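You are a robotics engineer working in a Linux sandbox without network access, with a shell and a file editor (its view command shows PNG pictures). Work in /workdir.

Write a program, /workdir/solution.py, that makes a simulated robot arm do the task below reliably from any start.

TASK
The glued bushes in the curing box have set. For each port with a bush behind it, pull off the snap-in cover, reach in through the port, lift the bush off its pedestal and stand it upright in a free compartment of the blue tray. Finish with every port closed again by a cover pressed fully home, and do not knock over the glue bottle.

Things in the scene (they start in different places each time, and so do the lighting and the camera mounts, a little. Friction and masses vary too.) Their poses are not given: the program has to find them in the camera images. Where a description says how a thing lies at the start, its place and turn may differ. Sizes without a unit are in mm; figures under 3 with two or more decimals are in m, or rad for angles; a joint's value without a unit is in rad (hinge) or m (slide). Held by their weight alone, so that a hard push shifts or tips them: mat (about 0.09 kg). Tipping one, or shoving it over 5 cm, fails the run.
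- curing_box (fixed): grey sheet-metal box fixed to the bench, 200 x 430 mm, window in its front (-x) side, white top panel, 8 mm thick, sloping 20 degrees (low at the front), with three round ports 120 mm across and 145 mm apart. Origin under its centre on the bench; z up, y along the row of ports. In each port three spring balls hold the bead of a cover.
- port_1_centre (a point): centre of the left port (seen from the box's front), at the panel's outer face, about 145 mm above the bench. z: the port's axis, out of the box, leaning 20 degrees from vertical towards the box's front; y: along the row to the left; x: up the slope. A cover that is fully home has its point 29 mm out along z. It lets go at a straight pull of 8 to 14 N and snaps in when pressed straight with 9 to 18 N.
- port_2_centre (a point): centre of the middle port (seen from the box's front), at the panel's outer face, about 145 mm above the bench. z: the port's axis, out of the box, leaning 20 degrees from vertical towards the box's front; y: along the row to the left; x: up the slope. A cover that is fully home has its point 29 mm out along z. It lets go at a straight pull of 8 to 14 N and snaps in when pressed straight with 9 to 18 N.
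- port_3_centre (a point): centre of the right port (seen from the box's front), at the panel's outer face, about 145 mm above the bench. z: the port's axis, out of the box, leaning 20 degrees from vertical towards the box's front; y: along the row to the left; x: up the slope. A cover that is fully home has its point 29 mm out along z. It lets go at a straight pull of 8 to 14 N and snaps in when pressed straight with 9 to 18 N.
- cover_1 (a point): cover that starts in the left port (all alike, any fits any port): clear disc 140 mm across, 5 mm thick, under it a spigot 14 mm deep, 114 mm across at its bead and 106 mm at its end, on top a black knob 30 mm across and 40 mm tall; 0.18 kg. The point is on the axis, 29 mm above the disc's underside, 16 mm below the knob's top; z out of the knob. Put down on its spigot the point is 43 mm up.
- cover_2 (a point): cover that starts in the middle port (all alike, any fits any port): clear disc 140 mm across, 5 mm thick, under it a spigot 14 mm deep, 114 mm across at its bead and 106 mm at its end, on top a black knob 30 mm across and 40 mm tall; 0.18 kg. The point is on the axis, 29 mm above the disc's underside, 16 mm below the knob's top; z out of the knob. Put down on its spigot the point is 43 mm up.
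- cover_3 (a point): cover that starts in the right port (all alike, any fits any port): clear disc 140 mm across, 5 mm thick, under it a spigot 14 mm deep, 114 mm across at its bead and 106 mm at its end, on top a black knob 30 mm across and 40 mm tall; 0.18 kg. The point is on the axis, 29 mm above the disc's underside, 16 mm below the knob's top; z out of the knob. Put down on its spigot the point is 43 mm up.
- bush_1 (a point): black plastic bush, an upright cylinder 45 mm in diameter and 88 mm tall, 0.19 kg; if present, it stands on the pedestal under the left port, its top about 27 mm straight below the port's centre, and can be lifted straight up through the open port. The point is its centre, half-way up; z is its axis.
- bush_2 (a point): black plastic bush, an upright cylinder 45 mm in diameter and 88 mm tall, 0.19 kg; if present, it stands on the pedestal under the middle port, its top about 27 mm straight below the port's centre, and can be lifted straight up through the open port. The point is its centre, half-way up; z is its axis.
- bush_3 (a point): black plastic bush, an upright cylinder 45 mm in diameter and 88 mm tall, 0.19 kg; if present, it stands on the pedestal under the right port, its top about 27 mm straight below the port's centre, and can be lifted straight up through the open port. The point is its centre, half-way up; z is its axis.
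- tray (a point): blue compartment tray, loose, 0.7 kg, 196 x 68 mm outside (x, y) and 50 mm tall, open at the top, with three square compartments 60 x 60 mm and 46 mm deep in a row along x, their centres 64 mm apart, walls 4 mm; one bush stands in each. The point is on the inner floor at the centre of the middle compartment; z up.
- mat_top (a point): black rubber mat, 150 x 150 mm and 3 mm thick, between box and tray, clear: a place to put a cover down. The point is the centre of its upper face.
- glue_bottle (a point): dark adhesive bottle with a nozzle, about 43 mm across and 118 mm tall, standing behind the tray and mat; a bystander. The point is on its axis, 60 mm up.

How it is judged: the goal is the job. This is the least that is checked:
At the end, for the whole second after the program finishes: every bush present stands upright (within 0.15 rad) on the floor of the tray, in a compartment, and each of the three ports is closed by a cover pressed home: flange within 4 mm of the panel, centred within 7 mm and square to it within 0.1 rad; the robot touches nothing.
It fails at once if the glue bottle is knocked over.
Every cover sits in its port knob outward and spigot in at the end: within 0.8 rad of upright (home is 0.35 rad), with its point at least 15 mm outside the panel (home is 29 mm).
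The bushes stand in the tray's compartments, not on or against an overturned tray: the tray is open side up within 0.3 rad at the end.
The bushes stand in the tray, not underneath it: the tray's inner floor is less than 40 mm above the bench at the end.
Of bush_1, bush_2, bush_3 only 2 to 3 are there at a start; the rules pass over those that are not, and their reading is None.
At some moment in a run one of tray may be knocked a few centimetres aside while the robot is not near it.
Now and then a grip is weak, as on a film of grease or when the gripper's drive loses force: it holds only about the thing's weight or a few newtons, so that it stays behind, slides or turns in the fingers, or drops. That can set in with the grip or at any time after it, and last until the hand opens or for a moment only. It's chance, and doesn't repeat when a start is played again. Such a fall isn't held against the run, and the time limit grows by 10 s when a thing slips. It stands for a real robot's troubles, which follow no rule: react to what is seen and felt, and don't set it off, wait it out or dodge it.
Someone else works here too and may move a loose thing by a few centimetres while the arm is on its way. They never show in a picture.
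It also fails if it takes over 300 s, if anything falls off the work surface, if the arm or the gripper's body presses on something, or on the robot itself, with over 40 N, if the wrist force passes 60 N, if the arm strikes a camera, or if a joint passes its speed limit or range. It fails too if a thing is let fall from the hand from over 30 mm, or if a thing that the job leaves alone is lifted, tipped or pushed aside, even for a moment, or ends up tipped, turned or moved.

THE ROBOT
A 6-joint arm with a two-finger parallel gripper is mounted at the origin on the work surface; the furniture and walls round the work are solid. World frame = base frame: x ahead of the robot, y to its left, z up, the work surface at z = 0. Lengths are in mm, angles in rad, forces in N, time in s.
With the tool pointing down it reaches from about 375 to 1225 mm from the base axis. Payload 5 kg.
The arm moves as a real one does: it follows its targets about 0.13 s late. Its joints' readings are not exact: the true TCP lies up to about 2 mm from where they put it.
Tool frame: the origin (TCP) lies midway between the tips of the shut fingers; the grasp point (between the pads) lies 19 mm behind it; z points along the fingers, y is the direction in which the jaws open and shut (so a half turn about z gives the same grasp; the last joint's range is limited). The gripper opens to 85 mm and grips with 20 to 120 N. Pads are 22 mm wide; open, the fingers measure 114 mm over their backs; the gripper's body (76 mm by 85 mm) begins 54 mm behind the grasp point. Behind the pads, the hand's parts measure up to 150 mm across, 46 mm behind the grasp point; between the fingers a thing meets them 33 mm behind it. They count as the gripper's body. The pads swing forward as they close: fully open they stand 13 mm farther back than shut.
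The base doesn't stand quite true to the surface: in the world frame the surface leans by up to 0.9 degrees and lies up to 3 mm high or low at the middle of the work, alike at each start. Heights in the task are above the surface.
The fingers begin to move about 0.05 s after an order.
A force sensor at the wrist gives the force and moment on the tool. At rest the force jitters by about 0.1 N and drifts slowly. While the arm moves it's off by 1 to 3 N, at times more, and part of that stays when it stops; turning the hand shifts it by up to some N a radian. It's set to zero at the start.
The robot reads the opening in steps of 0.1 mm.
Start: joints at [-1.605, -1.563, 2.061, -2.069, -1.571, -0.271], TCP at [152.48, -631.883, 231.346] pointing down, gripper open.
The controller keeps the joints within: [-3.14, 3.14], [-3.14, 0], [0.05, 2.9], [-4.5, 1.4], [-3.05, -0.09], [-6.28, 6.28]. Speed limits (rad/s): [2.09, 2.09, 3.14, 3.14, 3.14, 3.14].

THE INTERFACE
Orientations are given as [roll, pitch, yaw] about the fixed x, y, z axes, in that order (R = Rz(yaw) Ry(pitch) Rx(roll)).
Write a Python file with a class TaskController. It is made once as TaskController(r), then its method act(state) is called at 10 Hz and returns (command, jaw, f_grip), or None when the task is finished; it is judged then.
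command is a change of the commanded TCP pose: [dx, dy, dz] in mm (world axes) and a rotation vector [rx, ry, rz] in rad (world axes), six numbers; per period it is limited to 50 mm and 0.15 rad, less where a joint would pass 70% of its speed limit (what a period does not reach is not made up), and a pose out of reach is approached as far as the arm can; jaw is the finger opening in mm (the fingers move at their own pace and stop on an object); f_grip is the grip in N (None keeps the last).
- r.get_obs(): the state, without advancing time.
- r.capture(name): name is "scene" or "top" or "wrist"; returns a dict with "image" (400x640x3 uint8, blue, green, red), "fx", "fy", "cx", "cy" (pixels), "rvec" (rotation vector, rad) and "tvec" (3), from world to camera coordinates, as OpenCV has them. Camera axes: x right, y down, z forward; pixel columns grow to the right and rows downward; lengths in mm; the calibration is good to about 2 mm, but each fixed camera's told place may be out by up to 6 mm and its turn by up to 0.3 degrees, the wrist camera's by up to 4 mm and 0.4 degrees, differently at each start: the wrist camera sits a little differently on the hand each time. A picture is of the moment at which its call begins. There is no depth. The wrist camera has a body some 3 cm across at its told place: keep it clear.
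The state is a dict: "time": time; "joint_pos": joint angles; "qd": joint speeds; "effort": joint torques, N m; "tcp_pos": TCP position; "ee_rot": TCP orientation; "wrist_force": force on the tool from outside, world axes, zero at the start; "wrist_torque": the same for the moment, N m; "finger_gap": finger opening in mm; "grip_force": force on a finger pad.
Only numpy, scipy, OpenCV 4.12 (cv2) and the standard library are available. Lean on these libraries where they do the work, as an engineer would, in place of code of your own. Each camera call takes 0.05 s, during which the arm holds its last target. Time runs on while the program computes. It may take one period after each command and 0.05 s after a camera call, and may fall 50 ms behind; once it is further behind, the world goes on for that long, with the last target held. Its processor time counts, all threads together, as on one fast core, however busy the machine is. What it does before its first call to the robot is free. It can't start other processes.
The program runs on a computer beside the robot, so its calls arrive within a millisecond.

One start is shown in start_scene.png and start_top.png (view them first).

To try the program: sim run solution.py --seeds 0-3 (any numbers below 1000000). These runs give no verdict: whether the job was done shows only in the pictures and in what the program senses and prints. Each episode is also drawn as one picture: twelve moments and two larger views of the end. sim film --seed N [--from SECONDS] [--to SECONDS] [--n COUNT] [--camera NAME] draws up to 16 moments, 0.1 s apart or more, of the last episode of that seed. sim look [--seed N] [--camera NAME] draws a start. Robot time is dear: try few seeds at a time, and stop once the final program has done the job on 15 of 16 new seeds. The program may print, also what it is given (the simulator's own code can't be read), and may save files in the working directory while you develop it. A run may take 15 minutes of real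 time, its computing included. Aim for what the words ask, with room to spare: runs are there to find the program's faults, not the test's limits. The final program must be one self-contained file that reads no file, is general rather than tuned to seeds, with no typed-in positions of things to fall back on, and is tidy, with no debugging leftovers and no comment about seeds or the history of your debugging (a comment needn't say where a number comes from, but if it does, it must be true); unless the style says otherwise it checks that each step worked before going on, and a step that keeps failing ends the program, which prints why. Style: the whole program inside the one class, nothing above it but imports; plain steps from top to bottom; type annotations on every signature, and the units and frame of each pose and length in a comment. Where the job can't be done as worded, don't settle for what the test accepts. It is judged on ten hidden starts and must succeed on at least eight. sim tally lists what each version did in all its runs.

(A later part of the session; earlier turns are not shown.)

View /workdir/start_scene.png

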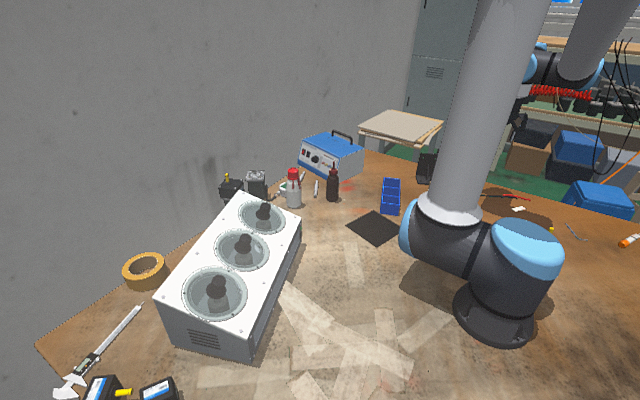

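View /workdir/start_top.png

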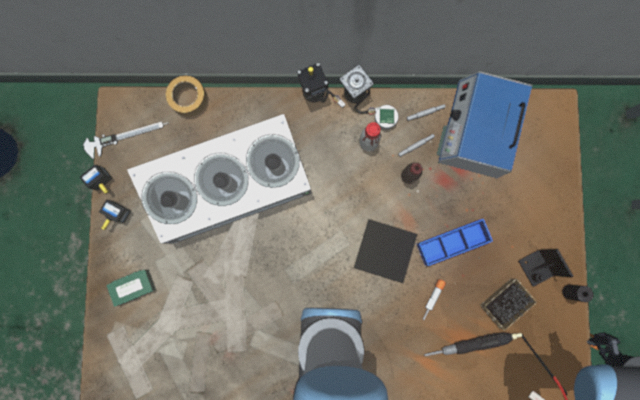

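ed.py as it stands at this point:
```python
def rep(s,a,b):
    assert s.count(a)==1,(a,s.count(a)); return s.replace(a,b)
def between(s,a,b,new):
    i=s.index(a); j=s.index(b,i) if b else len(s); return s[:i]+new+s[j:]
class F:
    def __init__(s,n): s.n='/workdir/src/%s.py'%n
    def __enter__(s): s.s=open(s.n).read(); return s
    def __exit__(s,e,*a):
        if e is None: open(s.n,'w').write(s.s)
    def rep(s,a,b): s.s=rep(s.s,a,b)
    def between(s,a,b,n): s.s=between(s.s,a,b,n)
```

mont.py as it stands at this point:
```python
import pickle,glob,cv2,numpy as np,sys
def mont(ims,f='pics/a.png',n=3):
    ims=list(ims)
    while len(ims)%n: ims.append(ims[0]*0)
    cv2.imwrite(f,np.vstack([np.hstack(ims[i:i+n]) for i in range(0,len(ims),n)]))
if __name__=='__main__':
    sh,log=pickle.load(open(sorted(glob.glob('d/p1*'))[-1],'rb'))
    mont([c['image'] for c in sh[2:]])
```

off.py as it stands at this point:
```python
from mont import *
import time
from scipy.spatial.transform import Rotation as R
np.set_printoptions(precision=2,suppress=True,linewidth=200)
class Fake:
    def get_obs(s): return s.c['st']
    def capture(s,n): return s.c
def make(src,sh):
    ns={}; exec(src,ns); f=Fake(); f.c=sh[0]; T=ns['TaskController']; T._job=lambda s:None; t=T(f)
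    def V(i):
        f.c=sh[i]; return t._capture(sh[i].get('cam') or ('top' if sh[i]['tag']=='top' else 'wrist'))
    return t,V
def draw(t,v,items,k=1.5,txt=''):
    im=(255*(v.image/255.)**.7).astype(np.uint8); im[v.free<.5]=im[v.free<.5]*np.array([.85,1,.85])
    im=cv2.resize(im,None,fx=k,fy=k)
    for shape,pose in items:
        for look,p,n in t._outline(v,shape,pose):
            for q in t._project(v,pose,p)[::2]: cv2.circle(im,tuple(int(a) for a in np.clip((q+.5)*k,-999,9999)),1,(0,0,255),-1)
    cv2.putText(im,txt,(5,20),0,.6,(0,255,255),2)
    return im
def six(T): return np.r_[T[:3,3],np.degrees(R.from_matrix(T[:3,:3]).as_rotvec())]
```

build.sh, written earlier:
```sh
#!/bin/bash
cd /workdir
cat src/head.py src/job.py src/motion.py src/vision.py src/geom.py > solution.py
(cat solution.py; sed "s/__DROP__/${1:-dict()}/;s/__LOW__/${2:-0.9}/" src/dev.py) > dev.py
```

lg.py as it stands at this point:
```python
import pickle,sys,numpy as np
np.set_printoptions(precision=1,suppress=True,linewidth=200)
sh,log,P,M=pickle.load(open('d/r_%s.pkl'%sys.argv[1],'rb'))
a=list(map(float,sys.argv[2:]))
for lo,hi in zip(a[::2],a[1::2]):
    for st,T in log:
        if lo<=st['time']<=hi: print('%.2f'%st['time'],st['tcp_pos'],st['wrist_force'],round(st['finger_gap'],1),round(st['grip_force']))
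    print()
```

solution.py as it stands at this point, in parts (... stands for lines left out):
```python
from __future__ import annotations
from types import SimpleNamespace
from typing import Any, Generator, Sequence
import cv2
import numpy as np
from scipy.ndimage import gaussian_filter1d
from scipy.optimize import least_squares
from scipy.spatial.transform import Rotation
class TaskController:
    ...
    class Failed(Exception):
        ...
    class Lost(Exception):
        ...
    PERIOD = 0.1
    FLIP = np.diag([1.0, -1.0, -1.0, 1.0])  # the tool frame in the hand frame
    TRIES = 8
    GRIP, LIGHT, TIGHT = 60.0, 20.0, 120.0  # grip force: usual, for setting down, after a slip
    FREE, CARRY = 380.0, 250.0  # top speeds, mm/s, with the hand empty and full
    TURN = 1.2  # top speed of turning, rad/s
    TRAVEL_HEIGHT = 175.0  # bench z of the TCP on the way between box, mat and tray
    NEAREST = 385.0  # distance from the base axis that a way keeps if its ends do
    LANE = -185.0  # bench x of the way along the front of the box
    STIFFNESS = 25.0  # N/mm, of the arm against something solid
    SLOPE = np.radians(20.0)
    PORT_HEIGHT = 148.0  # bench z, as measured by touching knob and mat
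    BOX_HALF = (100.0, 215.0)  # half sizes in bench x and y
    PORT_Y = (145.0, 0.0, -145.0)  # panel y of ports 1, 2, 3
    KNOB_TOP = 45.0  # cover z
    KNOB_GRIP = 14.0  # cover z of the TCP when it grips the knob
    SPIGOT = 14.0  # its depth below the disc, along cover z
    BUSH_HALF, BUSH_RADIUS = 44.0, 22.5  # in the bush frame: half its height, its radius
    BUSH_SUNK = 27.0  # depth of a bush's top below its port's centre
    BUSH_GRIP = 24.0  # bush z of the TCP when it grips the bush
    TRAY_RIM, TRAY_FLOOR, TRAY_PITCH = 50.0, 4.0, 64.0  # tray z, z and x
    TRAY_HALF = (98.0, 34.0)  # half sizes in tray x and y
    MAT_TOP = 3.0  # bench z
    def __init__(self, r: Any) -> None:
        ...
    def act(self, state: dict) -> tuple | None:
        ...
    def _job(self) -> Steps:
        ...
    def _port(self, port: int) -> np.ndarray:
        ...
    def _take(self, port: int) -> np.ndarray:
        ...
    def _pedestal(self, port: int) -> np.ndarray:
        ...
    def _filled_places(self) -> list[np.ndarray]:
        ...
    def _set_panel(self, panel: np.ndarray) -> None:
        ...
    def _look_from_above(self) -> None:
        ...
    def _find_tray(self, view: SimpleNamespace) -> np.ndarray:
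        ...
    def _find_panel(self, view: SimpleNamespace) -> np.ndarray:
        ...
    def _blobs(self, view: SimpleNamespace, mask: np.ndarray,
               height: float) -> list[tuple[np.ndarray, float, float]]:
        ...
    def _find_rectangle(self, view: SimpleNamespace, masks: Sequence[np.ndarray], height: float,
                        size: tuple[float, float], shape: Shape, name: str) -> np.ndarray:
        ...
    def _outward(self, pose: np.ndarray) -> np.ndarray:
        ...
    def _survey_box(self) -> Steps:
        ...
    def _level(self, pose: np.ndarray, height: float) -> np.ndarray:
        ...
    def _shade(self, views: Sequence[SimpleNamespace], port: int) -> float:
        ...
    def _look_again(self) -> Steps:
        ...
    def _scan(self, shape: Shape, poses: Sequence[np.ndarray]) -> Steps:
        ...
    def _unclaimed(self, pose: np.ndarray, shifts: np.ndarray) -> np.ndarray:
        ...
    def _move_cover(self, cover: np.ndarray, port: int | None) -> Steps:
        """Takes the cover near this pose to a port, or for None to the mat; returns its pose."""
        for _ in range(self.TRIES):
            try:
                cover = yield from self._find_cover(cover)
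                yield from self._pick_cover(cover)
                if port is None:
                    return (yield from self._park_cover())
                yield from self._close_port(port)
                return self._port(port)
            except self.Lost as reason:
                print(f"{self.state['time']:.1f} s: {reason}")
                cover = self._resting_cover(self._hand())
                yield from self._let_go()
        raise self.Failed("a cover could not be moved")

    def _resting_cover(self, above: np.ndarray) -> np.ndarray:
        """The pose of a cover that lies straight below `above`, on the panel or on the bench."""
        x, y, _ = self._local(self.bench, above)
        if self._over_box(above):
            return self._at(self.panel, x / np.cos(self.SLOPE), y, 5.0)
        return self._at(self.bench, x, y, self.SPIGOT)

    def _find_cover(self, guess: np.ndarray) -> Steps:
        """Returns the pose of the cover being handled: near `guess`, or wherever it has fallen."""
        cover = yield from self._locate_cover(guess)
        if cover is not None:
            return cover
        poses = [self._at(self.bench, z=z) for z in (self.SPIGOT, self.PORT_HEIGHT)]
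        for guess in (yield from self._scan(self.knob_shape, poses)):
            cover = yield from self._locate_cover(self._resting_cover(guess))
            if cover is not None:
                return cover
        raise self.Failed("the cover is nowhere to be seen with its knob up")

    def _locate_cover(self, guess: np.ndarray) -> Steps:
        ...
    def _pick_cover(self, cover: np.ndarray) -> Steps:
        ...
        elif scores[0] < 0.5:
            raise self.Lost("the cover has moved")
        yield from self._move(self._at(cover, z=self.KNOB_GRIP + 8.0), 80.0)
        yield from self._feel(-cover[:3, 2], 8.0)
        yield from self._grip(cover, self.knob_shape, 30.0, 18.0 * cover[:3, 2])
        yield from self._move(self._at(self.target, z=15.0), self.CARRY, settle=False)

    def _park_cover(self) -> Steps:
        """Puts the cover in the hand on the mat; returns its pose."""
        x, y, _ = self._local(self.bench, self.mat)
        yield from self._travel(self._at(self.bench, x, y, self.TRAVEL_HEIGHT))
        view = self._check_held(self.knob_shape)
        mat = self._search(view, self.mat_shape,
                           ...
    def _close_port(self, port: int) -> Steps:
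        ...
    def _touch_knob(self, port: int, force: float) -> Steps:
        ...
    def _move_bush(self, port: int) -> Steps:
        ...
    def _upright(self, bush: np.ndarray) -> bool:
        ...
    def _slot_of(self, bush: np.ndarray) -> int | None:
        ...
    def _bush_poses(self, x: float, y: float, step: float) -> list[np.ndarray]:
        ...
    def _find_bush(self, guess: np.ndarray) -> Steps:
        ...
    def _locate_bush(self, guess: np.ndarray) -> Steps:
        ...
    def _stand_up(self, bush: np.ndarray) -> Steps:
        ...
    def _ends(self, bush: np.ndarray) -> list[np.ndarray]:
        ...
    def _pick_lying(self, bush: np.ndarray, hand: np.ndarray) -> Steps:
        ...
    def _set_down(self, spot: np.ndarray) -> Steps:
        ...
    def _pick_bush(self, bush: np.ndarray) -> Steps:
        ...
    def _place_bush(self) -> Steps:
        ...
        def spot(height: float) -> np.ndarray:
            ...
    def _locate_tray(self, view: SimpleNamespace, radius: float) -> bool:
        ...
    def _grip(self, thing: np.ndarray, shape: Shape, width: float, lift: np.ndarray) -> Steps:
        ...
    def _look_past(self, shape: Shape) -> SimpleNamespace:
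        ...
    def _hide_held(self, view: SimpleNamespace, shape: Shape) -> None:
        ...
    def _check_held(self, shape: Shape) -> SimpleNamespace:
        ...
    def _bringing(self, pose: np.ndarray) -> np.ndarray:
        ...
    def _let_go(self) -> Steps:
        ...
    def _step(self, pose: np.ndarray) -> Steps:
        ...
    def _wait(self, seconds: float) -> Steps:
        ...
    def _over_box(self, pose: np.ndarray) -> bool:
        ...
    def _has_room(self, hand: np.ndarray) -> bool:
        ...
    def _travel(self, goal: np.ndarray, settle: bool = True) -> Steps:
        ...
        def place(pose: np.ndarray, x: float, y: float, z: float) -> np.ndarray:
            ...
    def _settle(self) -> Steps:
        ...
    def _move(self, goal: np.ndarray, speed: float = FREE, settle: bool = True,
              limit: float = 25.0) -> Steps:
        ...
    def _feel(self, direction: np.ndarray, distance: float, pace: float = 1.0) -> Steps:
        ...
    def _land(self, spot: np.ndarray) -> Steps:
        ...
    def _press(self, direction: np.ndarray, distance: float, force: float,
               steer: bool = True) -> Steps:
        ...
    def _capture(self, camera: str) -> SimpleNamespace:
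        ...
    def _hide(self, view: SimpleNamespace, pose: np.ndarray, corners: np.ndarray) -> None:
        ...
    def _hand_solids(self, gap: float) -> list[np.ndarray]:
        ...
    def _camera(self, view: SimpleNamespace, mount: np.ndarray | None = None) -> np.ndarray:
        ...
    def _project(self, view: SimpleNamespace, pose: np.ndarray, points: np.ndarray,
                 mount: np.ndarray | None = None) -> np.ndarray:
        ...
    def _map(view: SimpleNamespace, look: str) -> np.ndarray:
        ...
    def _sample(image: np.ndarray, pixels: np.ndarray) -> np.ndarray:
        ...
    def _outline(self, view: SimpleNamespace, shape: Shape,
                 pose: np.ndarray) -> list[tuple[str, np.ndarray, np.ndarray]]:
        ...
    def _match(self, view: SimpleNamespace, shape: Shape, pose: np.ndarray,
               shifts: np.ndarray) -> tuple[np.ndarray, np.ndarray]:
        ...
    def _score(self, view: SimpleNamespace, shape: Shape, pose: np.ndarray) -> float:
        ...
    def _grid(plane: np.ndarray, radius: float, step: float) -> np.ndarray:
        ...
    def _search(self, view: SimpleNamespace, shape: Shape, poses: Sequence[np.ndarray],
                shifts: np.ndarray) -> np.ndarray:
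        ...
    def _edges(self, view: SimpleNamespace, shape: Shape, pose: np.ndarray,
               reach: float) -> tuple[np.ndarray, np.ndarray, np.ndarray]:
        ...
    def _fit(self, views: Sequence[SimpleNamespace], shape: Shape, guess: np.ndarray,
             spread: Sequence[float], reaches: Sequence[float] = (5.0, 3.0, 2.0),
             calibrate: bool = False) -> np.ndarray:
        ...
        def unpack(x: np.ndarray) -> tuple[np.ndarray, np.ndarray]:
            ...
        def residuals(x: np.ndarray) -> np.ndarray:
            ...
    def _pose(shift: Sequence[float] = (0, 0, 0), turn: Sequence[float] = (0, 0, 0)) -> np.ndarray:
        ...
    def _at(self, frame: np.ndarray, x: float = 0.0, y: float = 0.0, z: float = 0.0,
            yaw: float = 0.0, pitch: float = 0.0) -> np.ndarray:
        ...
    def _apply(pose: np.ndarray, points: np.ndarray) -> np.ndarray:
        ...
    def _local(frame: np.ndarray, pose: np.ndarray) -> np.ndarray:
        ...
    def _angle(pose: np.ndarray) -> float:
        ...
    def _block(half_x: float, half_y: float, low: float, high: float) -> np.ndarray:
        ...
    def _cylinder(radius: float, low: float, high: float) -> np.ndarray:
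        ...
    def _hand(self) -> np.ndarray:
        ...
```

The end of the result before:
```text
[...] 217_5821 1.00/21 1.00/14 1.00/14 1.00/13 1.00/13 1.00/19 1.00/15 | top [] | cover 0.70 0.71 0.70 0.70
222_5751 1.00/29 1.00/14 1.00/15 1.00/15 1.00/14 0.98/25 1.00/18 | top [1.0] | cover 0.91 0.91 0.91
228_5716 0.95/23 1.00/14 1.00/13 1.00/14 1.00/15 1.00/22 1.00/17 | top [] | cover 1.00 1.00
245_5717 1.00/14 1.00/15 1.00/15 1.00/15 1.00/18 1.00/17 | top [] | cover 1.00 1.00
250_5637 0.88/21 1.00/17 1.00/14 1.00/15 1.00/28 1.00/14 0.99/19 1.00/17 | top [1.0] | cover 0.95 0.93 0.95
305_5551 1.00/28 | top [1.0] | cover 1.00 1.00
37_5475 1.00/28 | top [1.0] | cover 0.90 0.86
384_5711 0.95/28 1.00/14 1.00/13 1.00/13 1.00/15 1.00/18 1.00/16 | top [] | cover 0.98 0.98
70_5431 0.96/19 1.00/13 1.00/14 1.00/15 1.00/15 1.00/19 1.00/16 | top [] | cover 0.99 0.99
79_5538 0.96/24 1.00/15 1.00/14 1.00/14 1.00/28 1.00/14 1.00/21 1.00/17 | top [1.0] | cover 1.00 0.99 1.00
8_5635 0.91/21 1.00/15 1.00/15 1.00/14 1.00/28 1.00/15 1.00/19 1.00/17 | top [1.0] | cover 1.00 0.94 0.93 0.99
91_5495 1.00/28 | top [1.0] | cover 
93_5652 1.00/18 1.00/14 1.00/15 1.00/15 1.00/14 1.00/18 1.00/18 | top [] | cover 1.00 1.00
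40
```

```bash
cd /workdir; python3 - <<'E'
from ed import *
with F('job') as f:
    f.rep('''        return self._at(self.bench, x, y, self.SPIGOT)
''','''        if abs(y) < self.BOX_HALF[1] + 40.0:
            x = min(x, -self.BOX_HALF[0] - 70.0)  # its disc keeps it this far from the box's front
        return self._at(self.bench, x, y, self.SPIGOT)
''')
E
./build.sh; awk 'length>100{print FNR": "$0}' solution.py; md5sum solution.py; sim run solution.py --seeds 2000,2006
```

```text
b0ee6313aefcbd51312de77208824d0d  solution.py
seed 2000: ran (140.62 s, 1.07 s of it while the program computed)
  peaks (forces smoothed over 0.04 s; joint_speed as a share of its limit): {'wrist_N': 29.0, 'joint_speed': 0.43}; upsets: ['tray knocked at 24.6 s']
  printed:
    Bushes behind ports [2, 3]
    91.8 s: the grip is weak
    Done at 139.3 s: 2 bushes moved, all ports closed.
seed 2006: ran (152.47 s, 1.27 s of it while the program computed)
  peaks (forces smoothed over 0.04 s; joint_speed as a share of its limit): {'wrist_N': 26.61, 'joint_speed': 0.58}; upsets: ['tray knocked at 24.1 s', 'tray was moved 24 mm at 27.2 s']
  printed:
    Bushes behind ports [1, 3]
    71.3 s: the grip is weak
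    79.5 s: the grip is weak
    Done at 151.2 s: 2 bushes moved, all ports closed.
seed 2000 drawn, picture: /workdir/pics/film_45_2000.png
seed 2006 drawn, picture: /workdir/pics/film_45_2006.png
2 run
```

```bash
cd /workdir; md5sum solution.py; sim run solution.py --seeds 3000-3007
```

```text
b0ee6313aefcbd51312de77208824d0d  solution.py
seed 3000: ran (132.31 s, 1.61 s of it while the program computed)
  peaks (forces smoothed over 0.04 s; joint_speed as a share of its limit): {'wrist_N': 29.22, 'joint_speed': 0.44}; upsets: ['tray was moved 17 mm at 29.7 s']
  printed:
    Bushes behind ports [1, 3]
    Done at 131.0 s: 2 bushes moved, all ports closed.
seed 3001: ran (135.29 s, 2.19 s of it while the program computed)
  peaks (forces smoothed over 0.04 s; joint_speed as a share of its limit): {'wrist_N': 26.67, 'joint_speed': 0.56}; upsets: ['tray knocked at 50.3 s']
  printed:
    Bushes behind ports [2, 3]
    50.5 s: the tray is not where it was seen
    Done at 134.0 s: 2 bushes moved, all ports closed.
seed 3002: ran (175.7 s, 1.65 s of it while the program computed)
  peaks (forces smoothed over 0.04 s; joint_speed as a share of its limit): {'wrist_N': 27.85, 'joint_speed': 0.5}; upsets: ['tray knocked at 38.0 s']
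  printed:
    Bushes behind ports [1, 2, 3]
    Done at 174.4 s: 3 bushes moved, all ports closed.
seed 3003: ran (131.31 s, 1.81 s of it while the program computed)
  peaks (forces smoothed over 0.04 s; joint_speed as a share of its limit): {'wrist_N': 25.7, 'joint_speed': 0.43}; upsets: ['tray knocked at 12.3 s']
  printed:
    Bushes behind ports [1, 3]
    Done at 130.0 s: 2 bushes moved, all ports closed.
seed 3004: ran (136.83 s, 1.73 s of it while the program computed)
  peaks (forces smoothed over 0.04 s; joint_speed as a share of its limit): {'wrist_N': 28.24, 'joint_speed': 0.45}; upsets: ['tray knocked at 10.5 s']
  printed:
    Bushes behind ports [1, 2]
    Done at 135.5 s: 2 bushes moved, all ports closed.
seed 3005: ran (134.46 s, 1.16 s of it while the program computed)
  peaks (forces smoothed over 0.04 s; joint_speed as a share of its limit): {'wrist_N': 25.92, 'joint_speed': 0.43}; upsets: ['tray knocked at 34.0 s', 'tray was moved 35 mm at 48.1 s']
  printed:
    Bushes behind ports [1, 3]
    Done at 133.2 s: 2 bushes moved, all ports closed.
seed 3006: ran (191.68 s, 1.93 s of it while the program computed)
  peaks (forces smoothed over 0.04 s; joint_speed as a share of its limit): {'wrist_N': 29.48, 'joint_speed': 0.5}; upsets: ['tray knocked at 24.9 s']
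  printed:
    Bushes behind ports [1, 2, 3]
    Done at 190.4 s: 3 bushes moved, all ports closed.
seed 3007: ran (179.49 s, 1.64 s of it while the program computed)
  peaks (forces smoothed over 0.04 s; joint_speed as a share of its limit): {'wrist_N': 26.89, 'joint_speed': 0.5}; upsets: ['tray was moved 22 mm at 50.6 s', 'tray knocked at 62.5 s']
  printed:
    Bushes behind ports [1, 2, 3]
    Done at 178.2 s: 3 bushes moved, all ports closed.
seed 3000 drawn, picture: /workdir/pics/film_53_3000.png
seed 3001 drawn, picture: /workdir/pics/film_53_3001.png
seed 3002 drawn, picture: /workdir/pics/film_53_3002.png
seed 3003 drawn, picture: /workdir/pics/film_53_3003.png
seed 3004 drawn, picture: /workdir/pics/film_53_3004.png
seed 3005 drawn, picture: /workdir/pics/film_53_3005.png
seed 3006 drawn, picture: /workdir/pics/film_53_3006.png
seed 3007 drawn, picture: /workdir/pics/film_53_3007.png
8 run
```

```bash
cd /workdir; sim run solution.py --seeds 3008-3015; sim tally solution.py; python3 - <<'E'
import cv2,glob,numpy as np
from mont import mont
ims=[]
for s in range(3000,3016):
    im=cv2.imread(sorted(glob.glob('pics/film_*_%d.png'%s))[-1])[745:1030,660:1160].copy()
    cv2.putText(im,str(s),(5,20),0,.7,(0,255,255),2); ims.append(im)
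mont(ims,n=4)
E
```

View /workdir/pics/a.png

```text
seed 3008: ran (176.02 s, 2.08 s of it while the program computed)
  peaks (forces smoothed over 0.04 s; joint_speed as a share of its limit): {'wrist_N': 27.33, 'joint_speed': 0.47}; upsets: ['tray was moved 26 mm at 29.1 s']
  printed:
    Bushes behind ports [1, 2, 3]
    Done at 174.7 s: 3 bushes moved, all ports closed.
seed 3009: ran (157.27 s, 1.97 s of it while the program computed)
  peaks (forces smoothed over 0.04 s; joint_speed as a share of its limit): {'wrist_N': 28.44, 'joint_speed': 0.47}; upsets: ['tray knocked at 38.3 s', 'tray was moved 21 mm at 67.7 s']
  printed:
    Bushes behind ports [1, 2]
    24.4 s: the grip is weak
    32.7 s: the grip is weak
    Done at 156.0 s: 2 bushes moved, all ports closed.
seed 3010: ran (220.28 s, 1.73 s of it while the program computed)
  peaks (forces smoothed over 0.04 s; joint_speed as a share of its limit): {'wrist_N': 28.33, 'joint_speed': 0.47}; upsets: ['tray was moved 18 mm at 46.9 s', 'tray knocked at 59.5 s']
  printed:
    Bushes behind ports [1, 2, 3]
    69.0 s: the grip is weak
    87.8 s: the cover is not in the middle of its port
    163.6 s: the grip is weak
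    171.8 s: the grip is weak
    Done at 219.0 s: 3 bushes moved, all ports closed.
seed 3011: ran (135.78 s, 1.68 s of it while the program computed)
  peaks (forces smoothed over 0.04 s; joint_speed as a share of its limit): {'wrist_N': 29.06, 'joint_speed': 0.46}; upsets: ['tray was moved 27 mm at 28.3 s']
  printed:
    Bushes behind ports [1, 2]
    Done at 134.5 s: 2 bushes moved, all ports closed.
seed 3012: ran (128.92 s, 1.52 s of it while the program computed)
  peaks (forces smoothed over 0.04 s; joint_speed as a share of its limit): {'wrist_N': 27.76, 'joint_speed': 0.39}; upsets: ['tray knocked at 19.4 s']
  printed:
    Bushes behind ports [1, 3]
    Done at 127.6 s: 2 bushes moved, all ports closed.
seed 3013: ran (132.51 s, 1.51 s of it while the program computed)
  peaks (forces smoothed over 0.04 s; joint_speed as a share of its limit): {'wrist_N': 29.36, 'joint_speed': 0.45}; upsets: ['tray knocked at 10.1 s']
  printed:
    Bushes behind ports [1, 3]
    Done at 131.2 s: 2 bushes moved, all ports closed.
seed 3014: ran (128.55 s, 1.35 s of it while the program computed)
  peaks (forces smoothed over 0.04 s; joint_speed as a share of its limit): {'wrist_N': 26.39, 'joint_speed': 0.4}; upsets: ['tray was moved 22 mm at 24.7 s']
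  printed:
    Bushes behind ports [2, 3]
    Done at 127.2 s: 2 bushes moved, all ports closed.
seed 3015: ran (141.37 s, 1.82 s of it while the program computed)
  peaks (forces smoothed over 0.04 s; joint_speed as a share of its limit): {'wrist_N': 30.05, 'joint_speed': 0.43}; upsets: ['tray knocked at 67.1 s']
  printed:
    Bushes behind ports [2, 3]
    42.8 s: the grip is weak
    Done at 140.1 s: 2 bushes moved, all ports closed.
seed 3008 drawn, picture: /workdir/pics/film_61_3008.png
seed 3009 drawn, picture: /workdir/pics/film_61_3009.png
seed 3010 drawn, picture: /workdir/pics/film_61_3010.png
seed 3011 drawn, picture: /workdir/pics/film_61_3011.png
seed 3012 drawn, picture: /workdir/pics/film_61_3012.png
seed 3013 drawn, picture: /workdir/pics/film_61_3013.png
seed 3014 drawn, picture: /workdir/pics/film_61_3014.png
seed 3015 drawn, picture: /workdir/pics/film_61_3015.png
8 run
versions 1-1: 2 runs
version 2, probe1.py: 1 runs, on seeds 0; peak wrist force 1 N, highest fall 0 mm, largest shift of a thing to be left alone 0 mm
version 3, probe2.py: 1 runs, on seeds 0; peak wrist force 40 N, highest fall 11 mm, largest shift of a thing to be left alone 0 mm
version 4, dev.py: 2 runs, on seeds 0-1; peak wrist force 32 N, highest fall 1 mm, largest shift of a thing to be left alone 0 mm
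version 5, dev.py: 4 runs, on seeds 2-5; peak wrist force 66 N, highest fall 121 mm, largest shift of a thing to be left alone 4 mm
version 6, dev.py: 4 runs, on seeds 2-5; peak wrist force 63 N, highest fall 127 mm, largest shift of a thing to be left alone 6 mm
version 7, dev.py: 4 runs, on seeds 3,6-8; peak wrist force 58 N, highest fall 84 mm, largest shift of a thing to be left alone 20 mm
version 8, dev.py: 4 runs, on seeds 106,110-111,122; peak wrist force 30 N, highest fall 0 mm, largest shift of a thing to be left alone 27 mm
version 9, solution.py: 8 runs, on seeds 1000-1007; peak wrist force 30 N, highest fall 0 mm, largest shift of a thing to be left alone 20 mm
version 10, dev.py: 3 runs, on seeds 9-10,1003; peak wrist force 29 N, highest fall 47 mm, largest shift of a thing to be left alone 13 mm
version 11, solution.py: 8 runs, on seeds 2000-2007; peak wrist force 30 N, highest fall 0 mm, largest shift of a thing to be left alone 8 mm
version 12, dev.py: 2 runs, on seeds 2000,2006; peak wrist force 27 N, highest fall 0 mm, largest shift of a thing to be left alone 0 mm
version 13, solution.py as it stands: 18 runs, on seeds 2000,2006,3000-3015; peak wrist force 30 N, highest fall 1 mm, largest shift of a thing to be left alone 0 mm
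```

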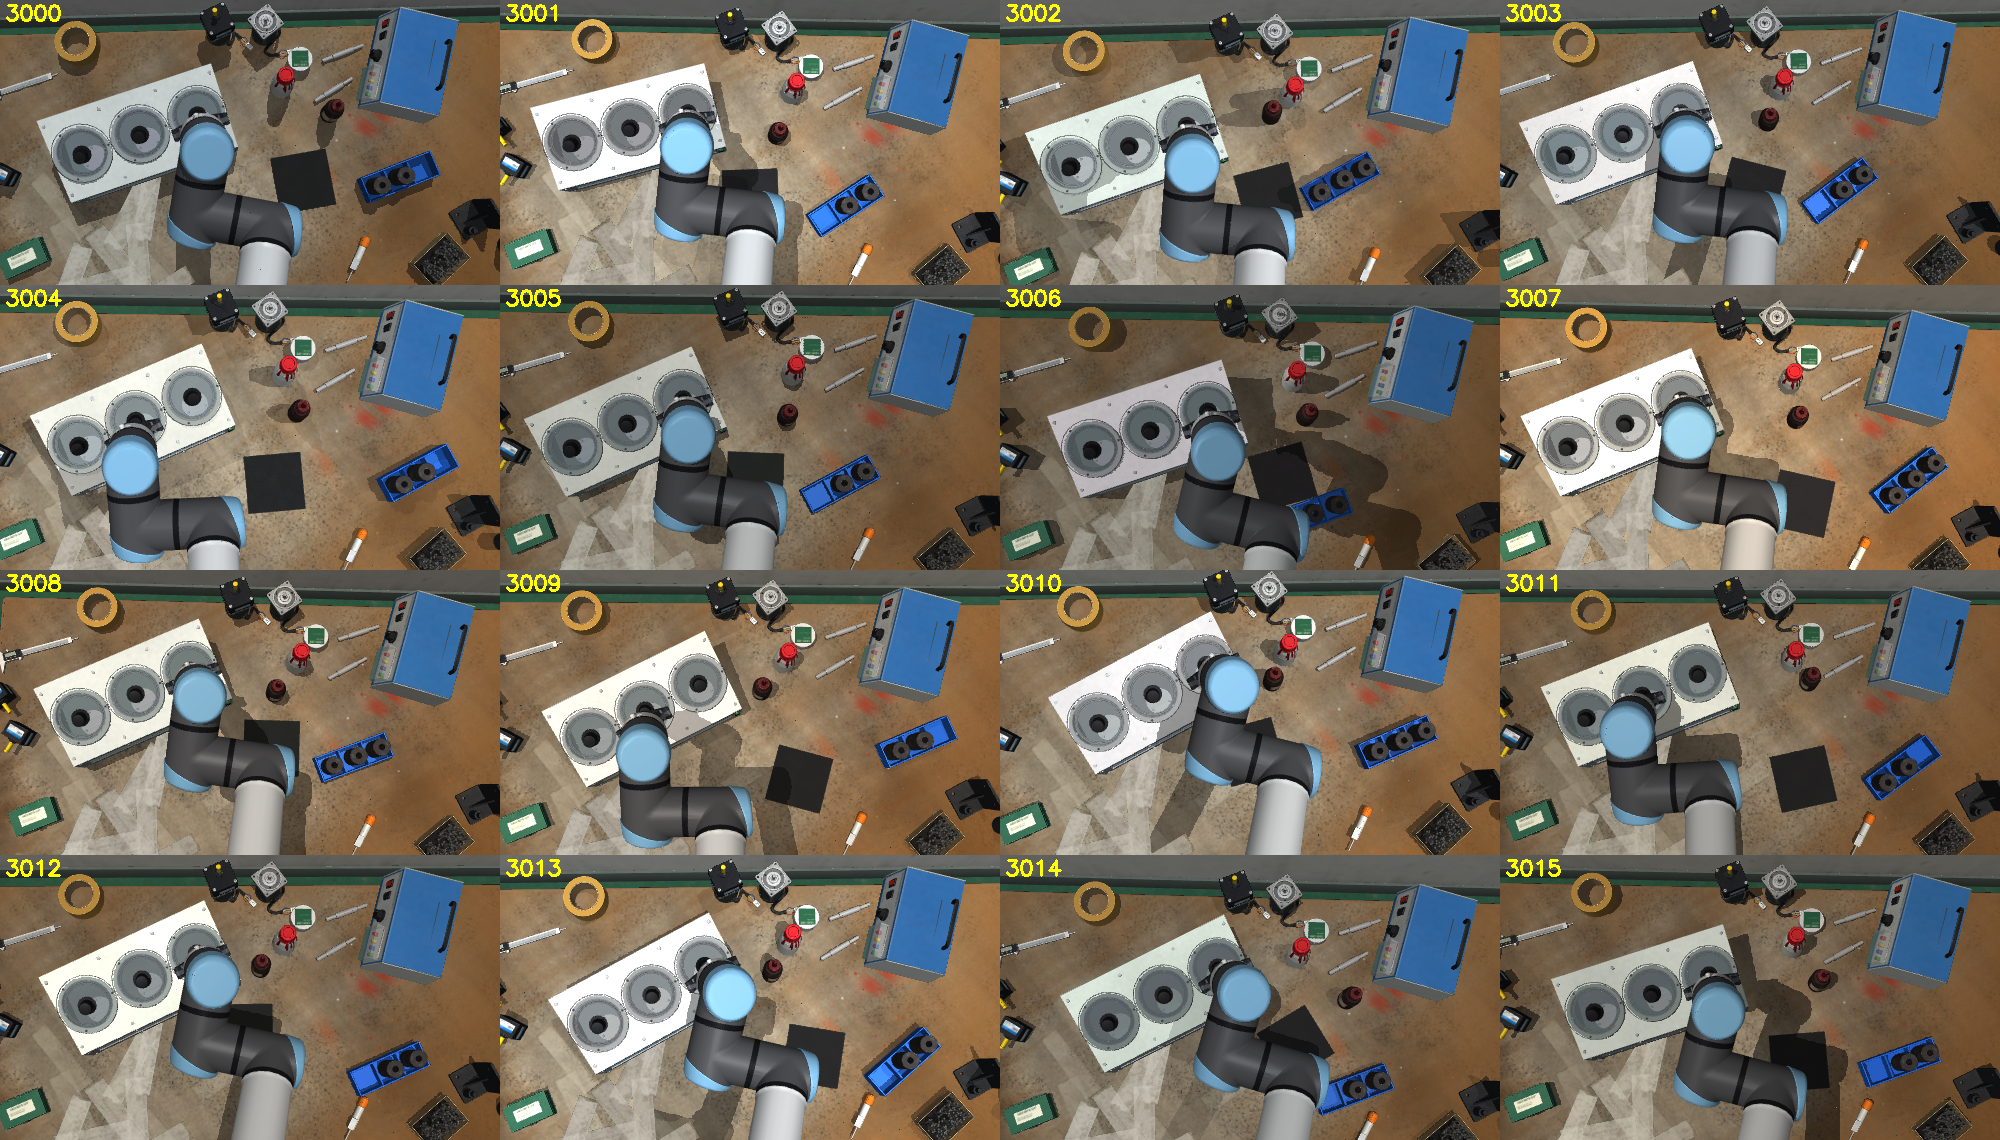

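```bash
cd /workdir; cat > a9.py <<'E'
from off import *
src=open('solution.py').read(); ims=[]
for seed,n in((106,'228_5716'),(110,'93_5652'),(111,'384_5711'),(122,'70_5431')):
    sh,log,P,M=pickle.load(open('d/r_%s.pkl'%n,'rb')); t,V=make(src,sh); t.mount=M
    t._look_from_above(); m0=t._local(t.bench,t.mat); t0=t._local(t.bench,t.tray); m=t.mat; t._set_panel(P); m=t._level(m,0); o=[]
    for i,c in enumerate(sh):
        if any(w=='_park_cover' or (w=='_locate_cover' and t._local(t.bench,p)[2]<30) for _,p,x,w in c['fits']):
            v=V(i); q=t._search(v,t.mat_shape,[t._at(m,yaw=a) for a in np.arange(-.4,.41,.04)],t._grid(t.bench,50,2))
            o.append((round(c['st']['time']),t._local(t.bench,q)[:2].round().tolist()))
    print(seed,'mat at start',m0[:2].round(),'later',o)
E
python3 a9.py; sim film --seed 111 --from 25.4 --to 27.6 --n 8 --camera top; sim film --seed 3010 --from 78 --to 103 --n 12 --camera wrist; sim film --seed 3006 --from 150 --to 183 --n 12 --camera wrist
python3 - <<'E'
import cv2,glob,numpy as np,os
f=lambda s:cv2.imread(max(glob.glob('/workdir/pics/part_*_%d.png'%s),key=os.path.getmtime))
ims=[f(s) for s in(111,3010,3006)]; cv2.imwrite('/workdir/pics/a.png',np.vstack([cv2.resize(i,(1200,i.shape[0]*1200//i.shape[1])) for i in ims]))
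E
grep -n -i "seed\|debug\|open(\|pickle\|TODO" solution.py; md5sum solution.py
```

View /workdir/pics/a.png

```text
106 mat at start [-249. -143.] later [(26, [-250.0, -144.0]), (33, [-250.0, -142.0]), (105, [-250.0, -142.0])]
110 mat at start [-256. -311.] later [(42, [-256.0, -311.0]), (50, [-258.0, -311.0]), (123, [-258.0, -311.0])]
111 mat at start [-308. -359.] later [(27, [-289.0, -339.0]), (34, [-289.0, -339.0]), (106, [-289.0, -339.0])]
122 mat at start [-153. -254.] later [(25, [-154.0, -253.0]), (32, [-154.0, -253.0]), (100, [-154.0, -253.0])]
picture: /workdir/pics/part_4_111.png
picture: /workdir/pics/part_5_3010.png
picture: /workdir/pics/part_6_3006.png
b0ee6313aefcbd51312de77208824d0d  solution.py
```

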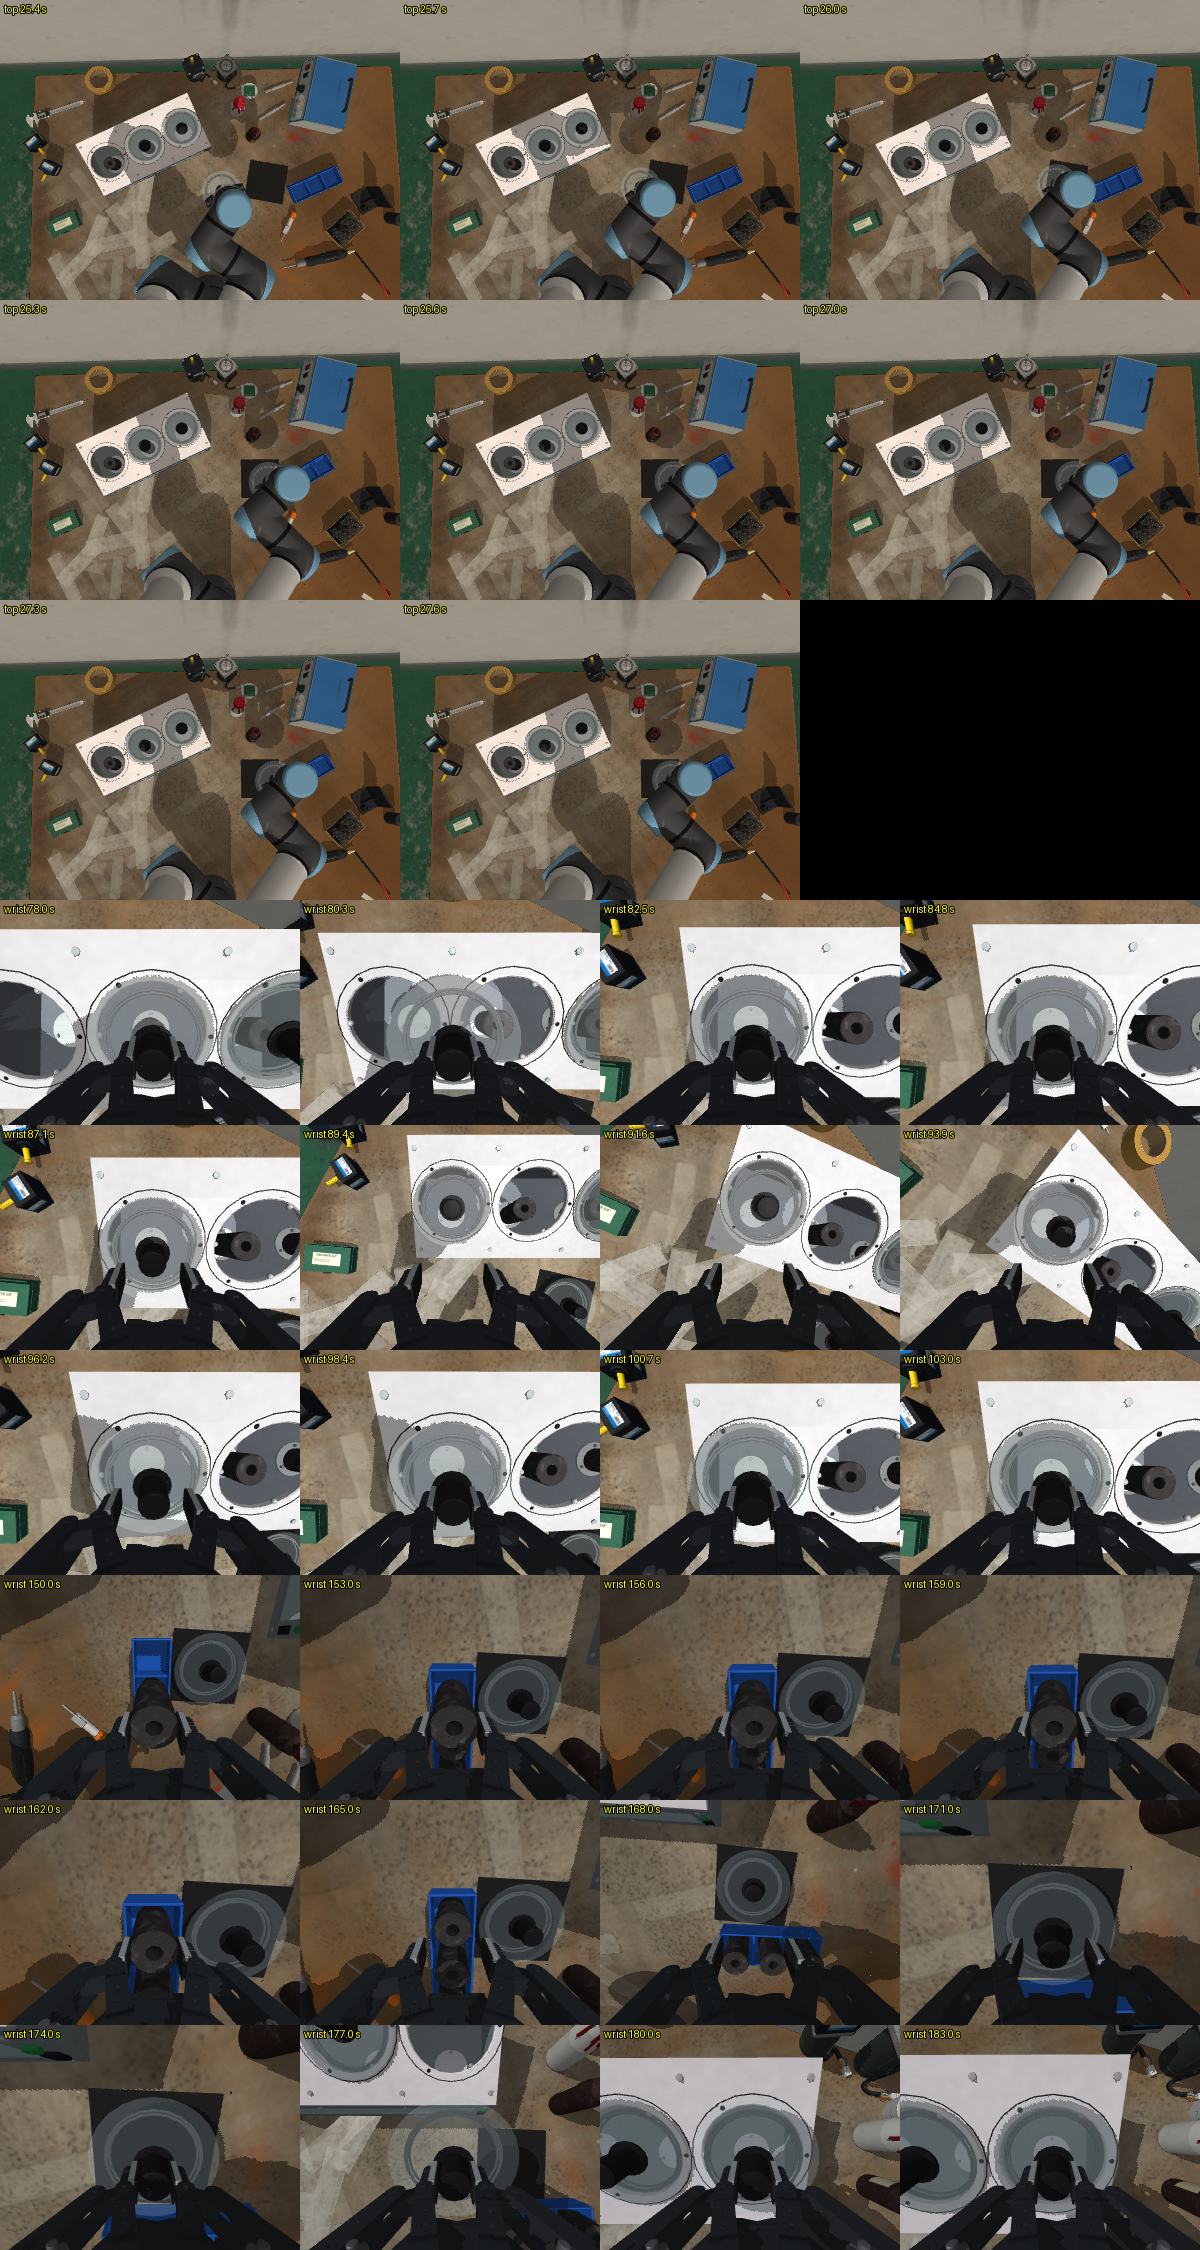

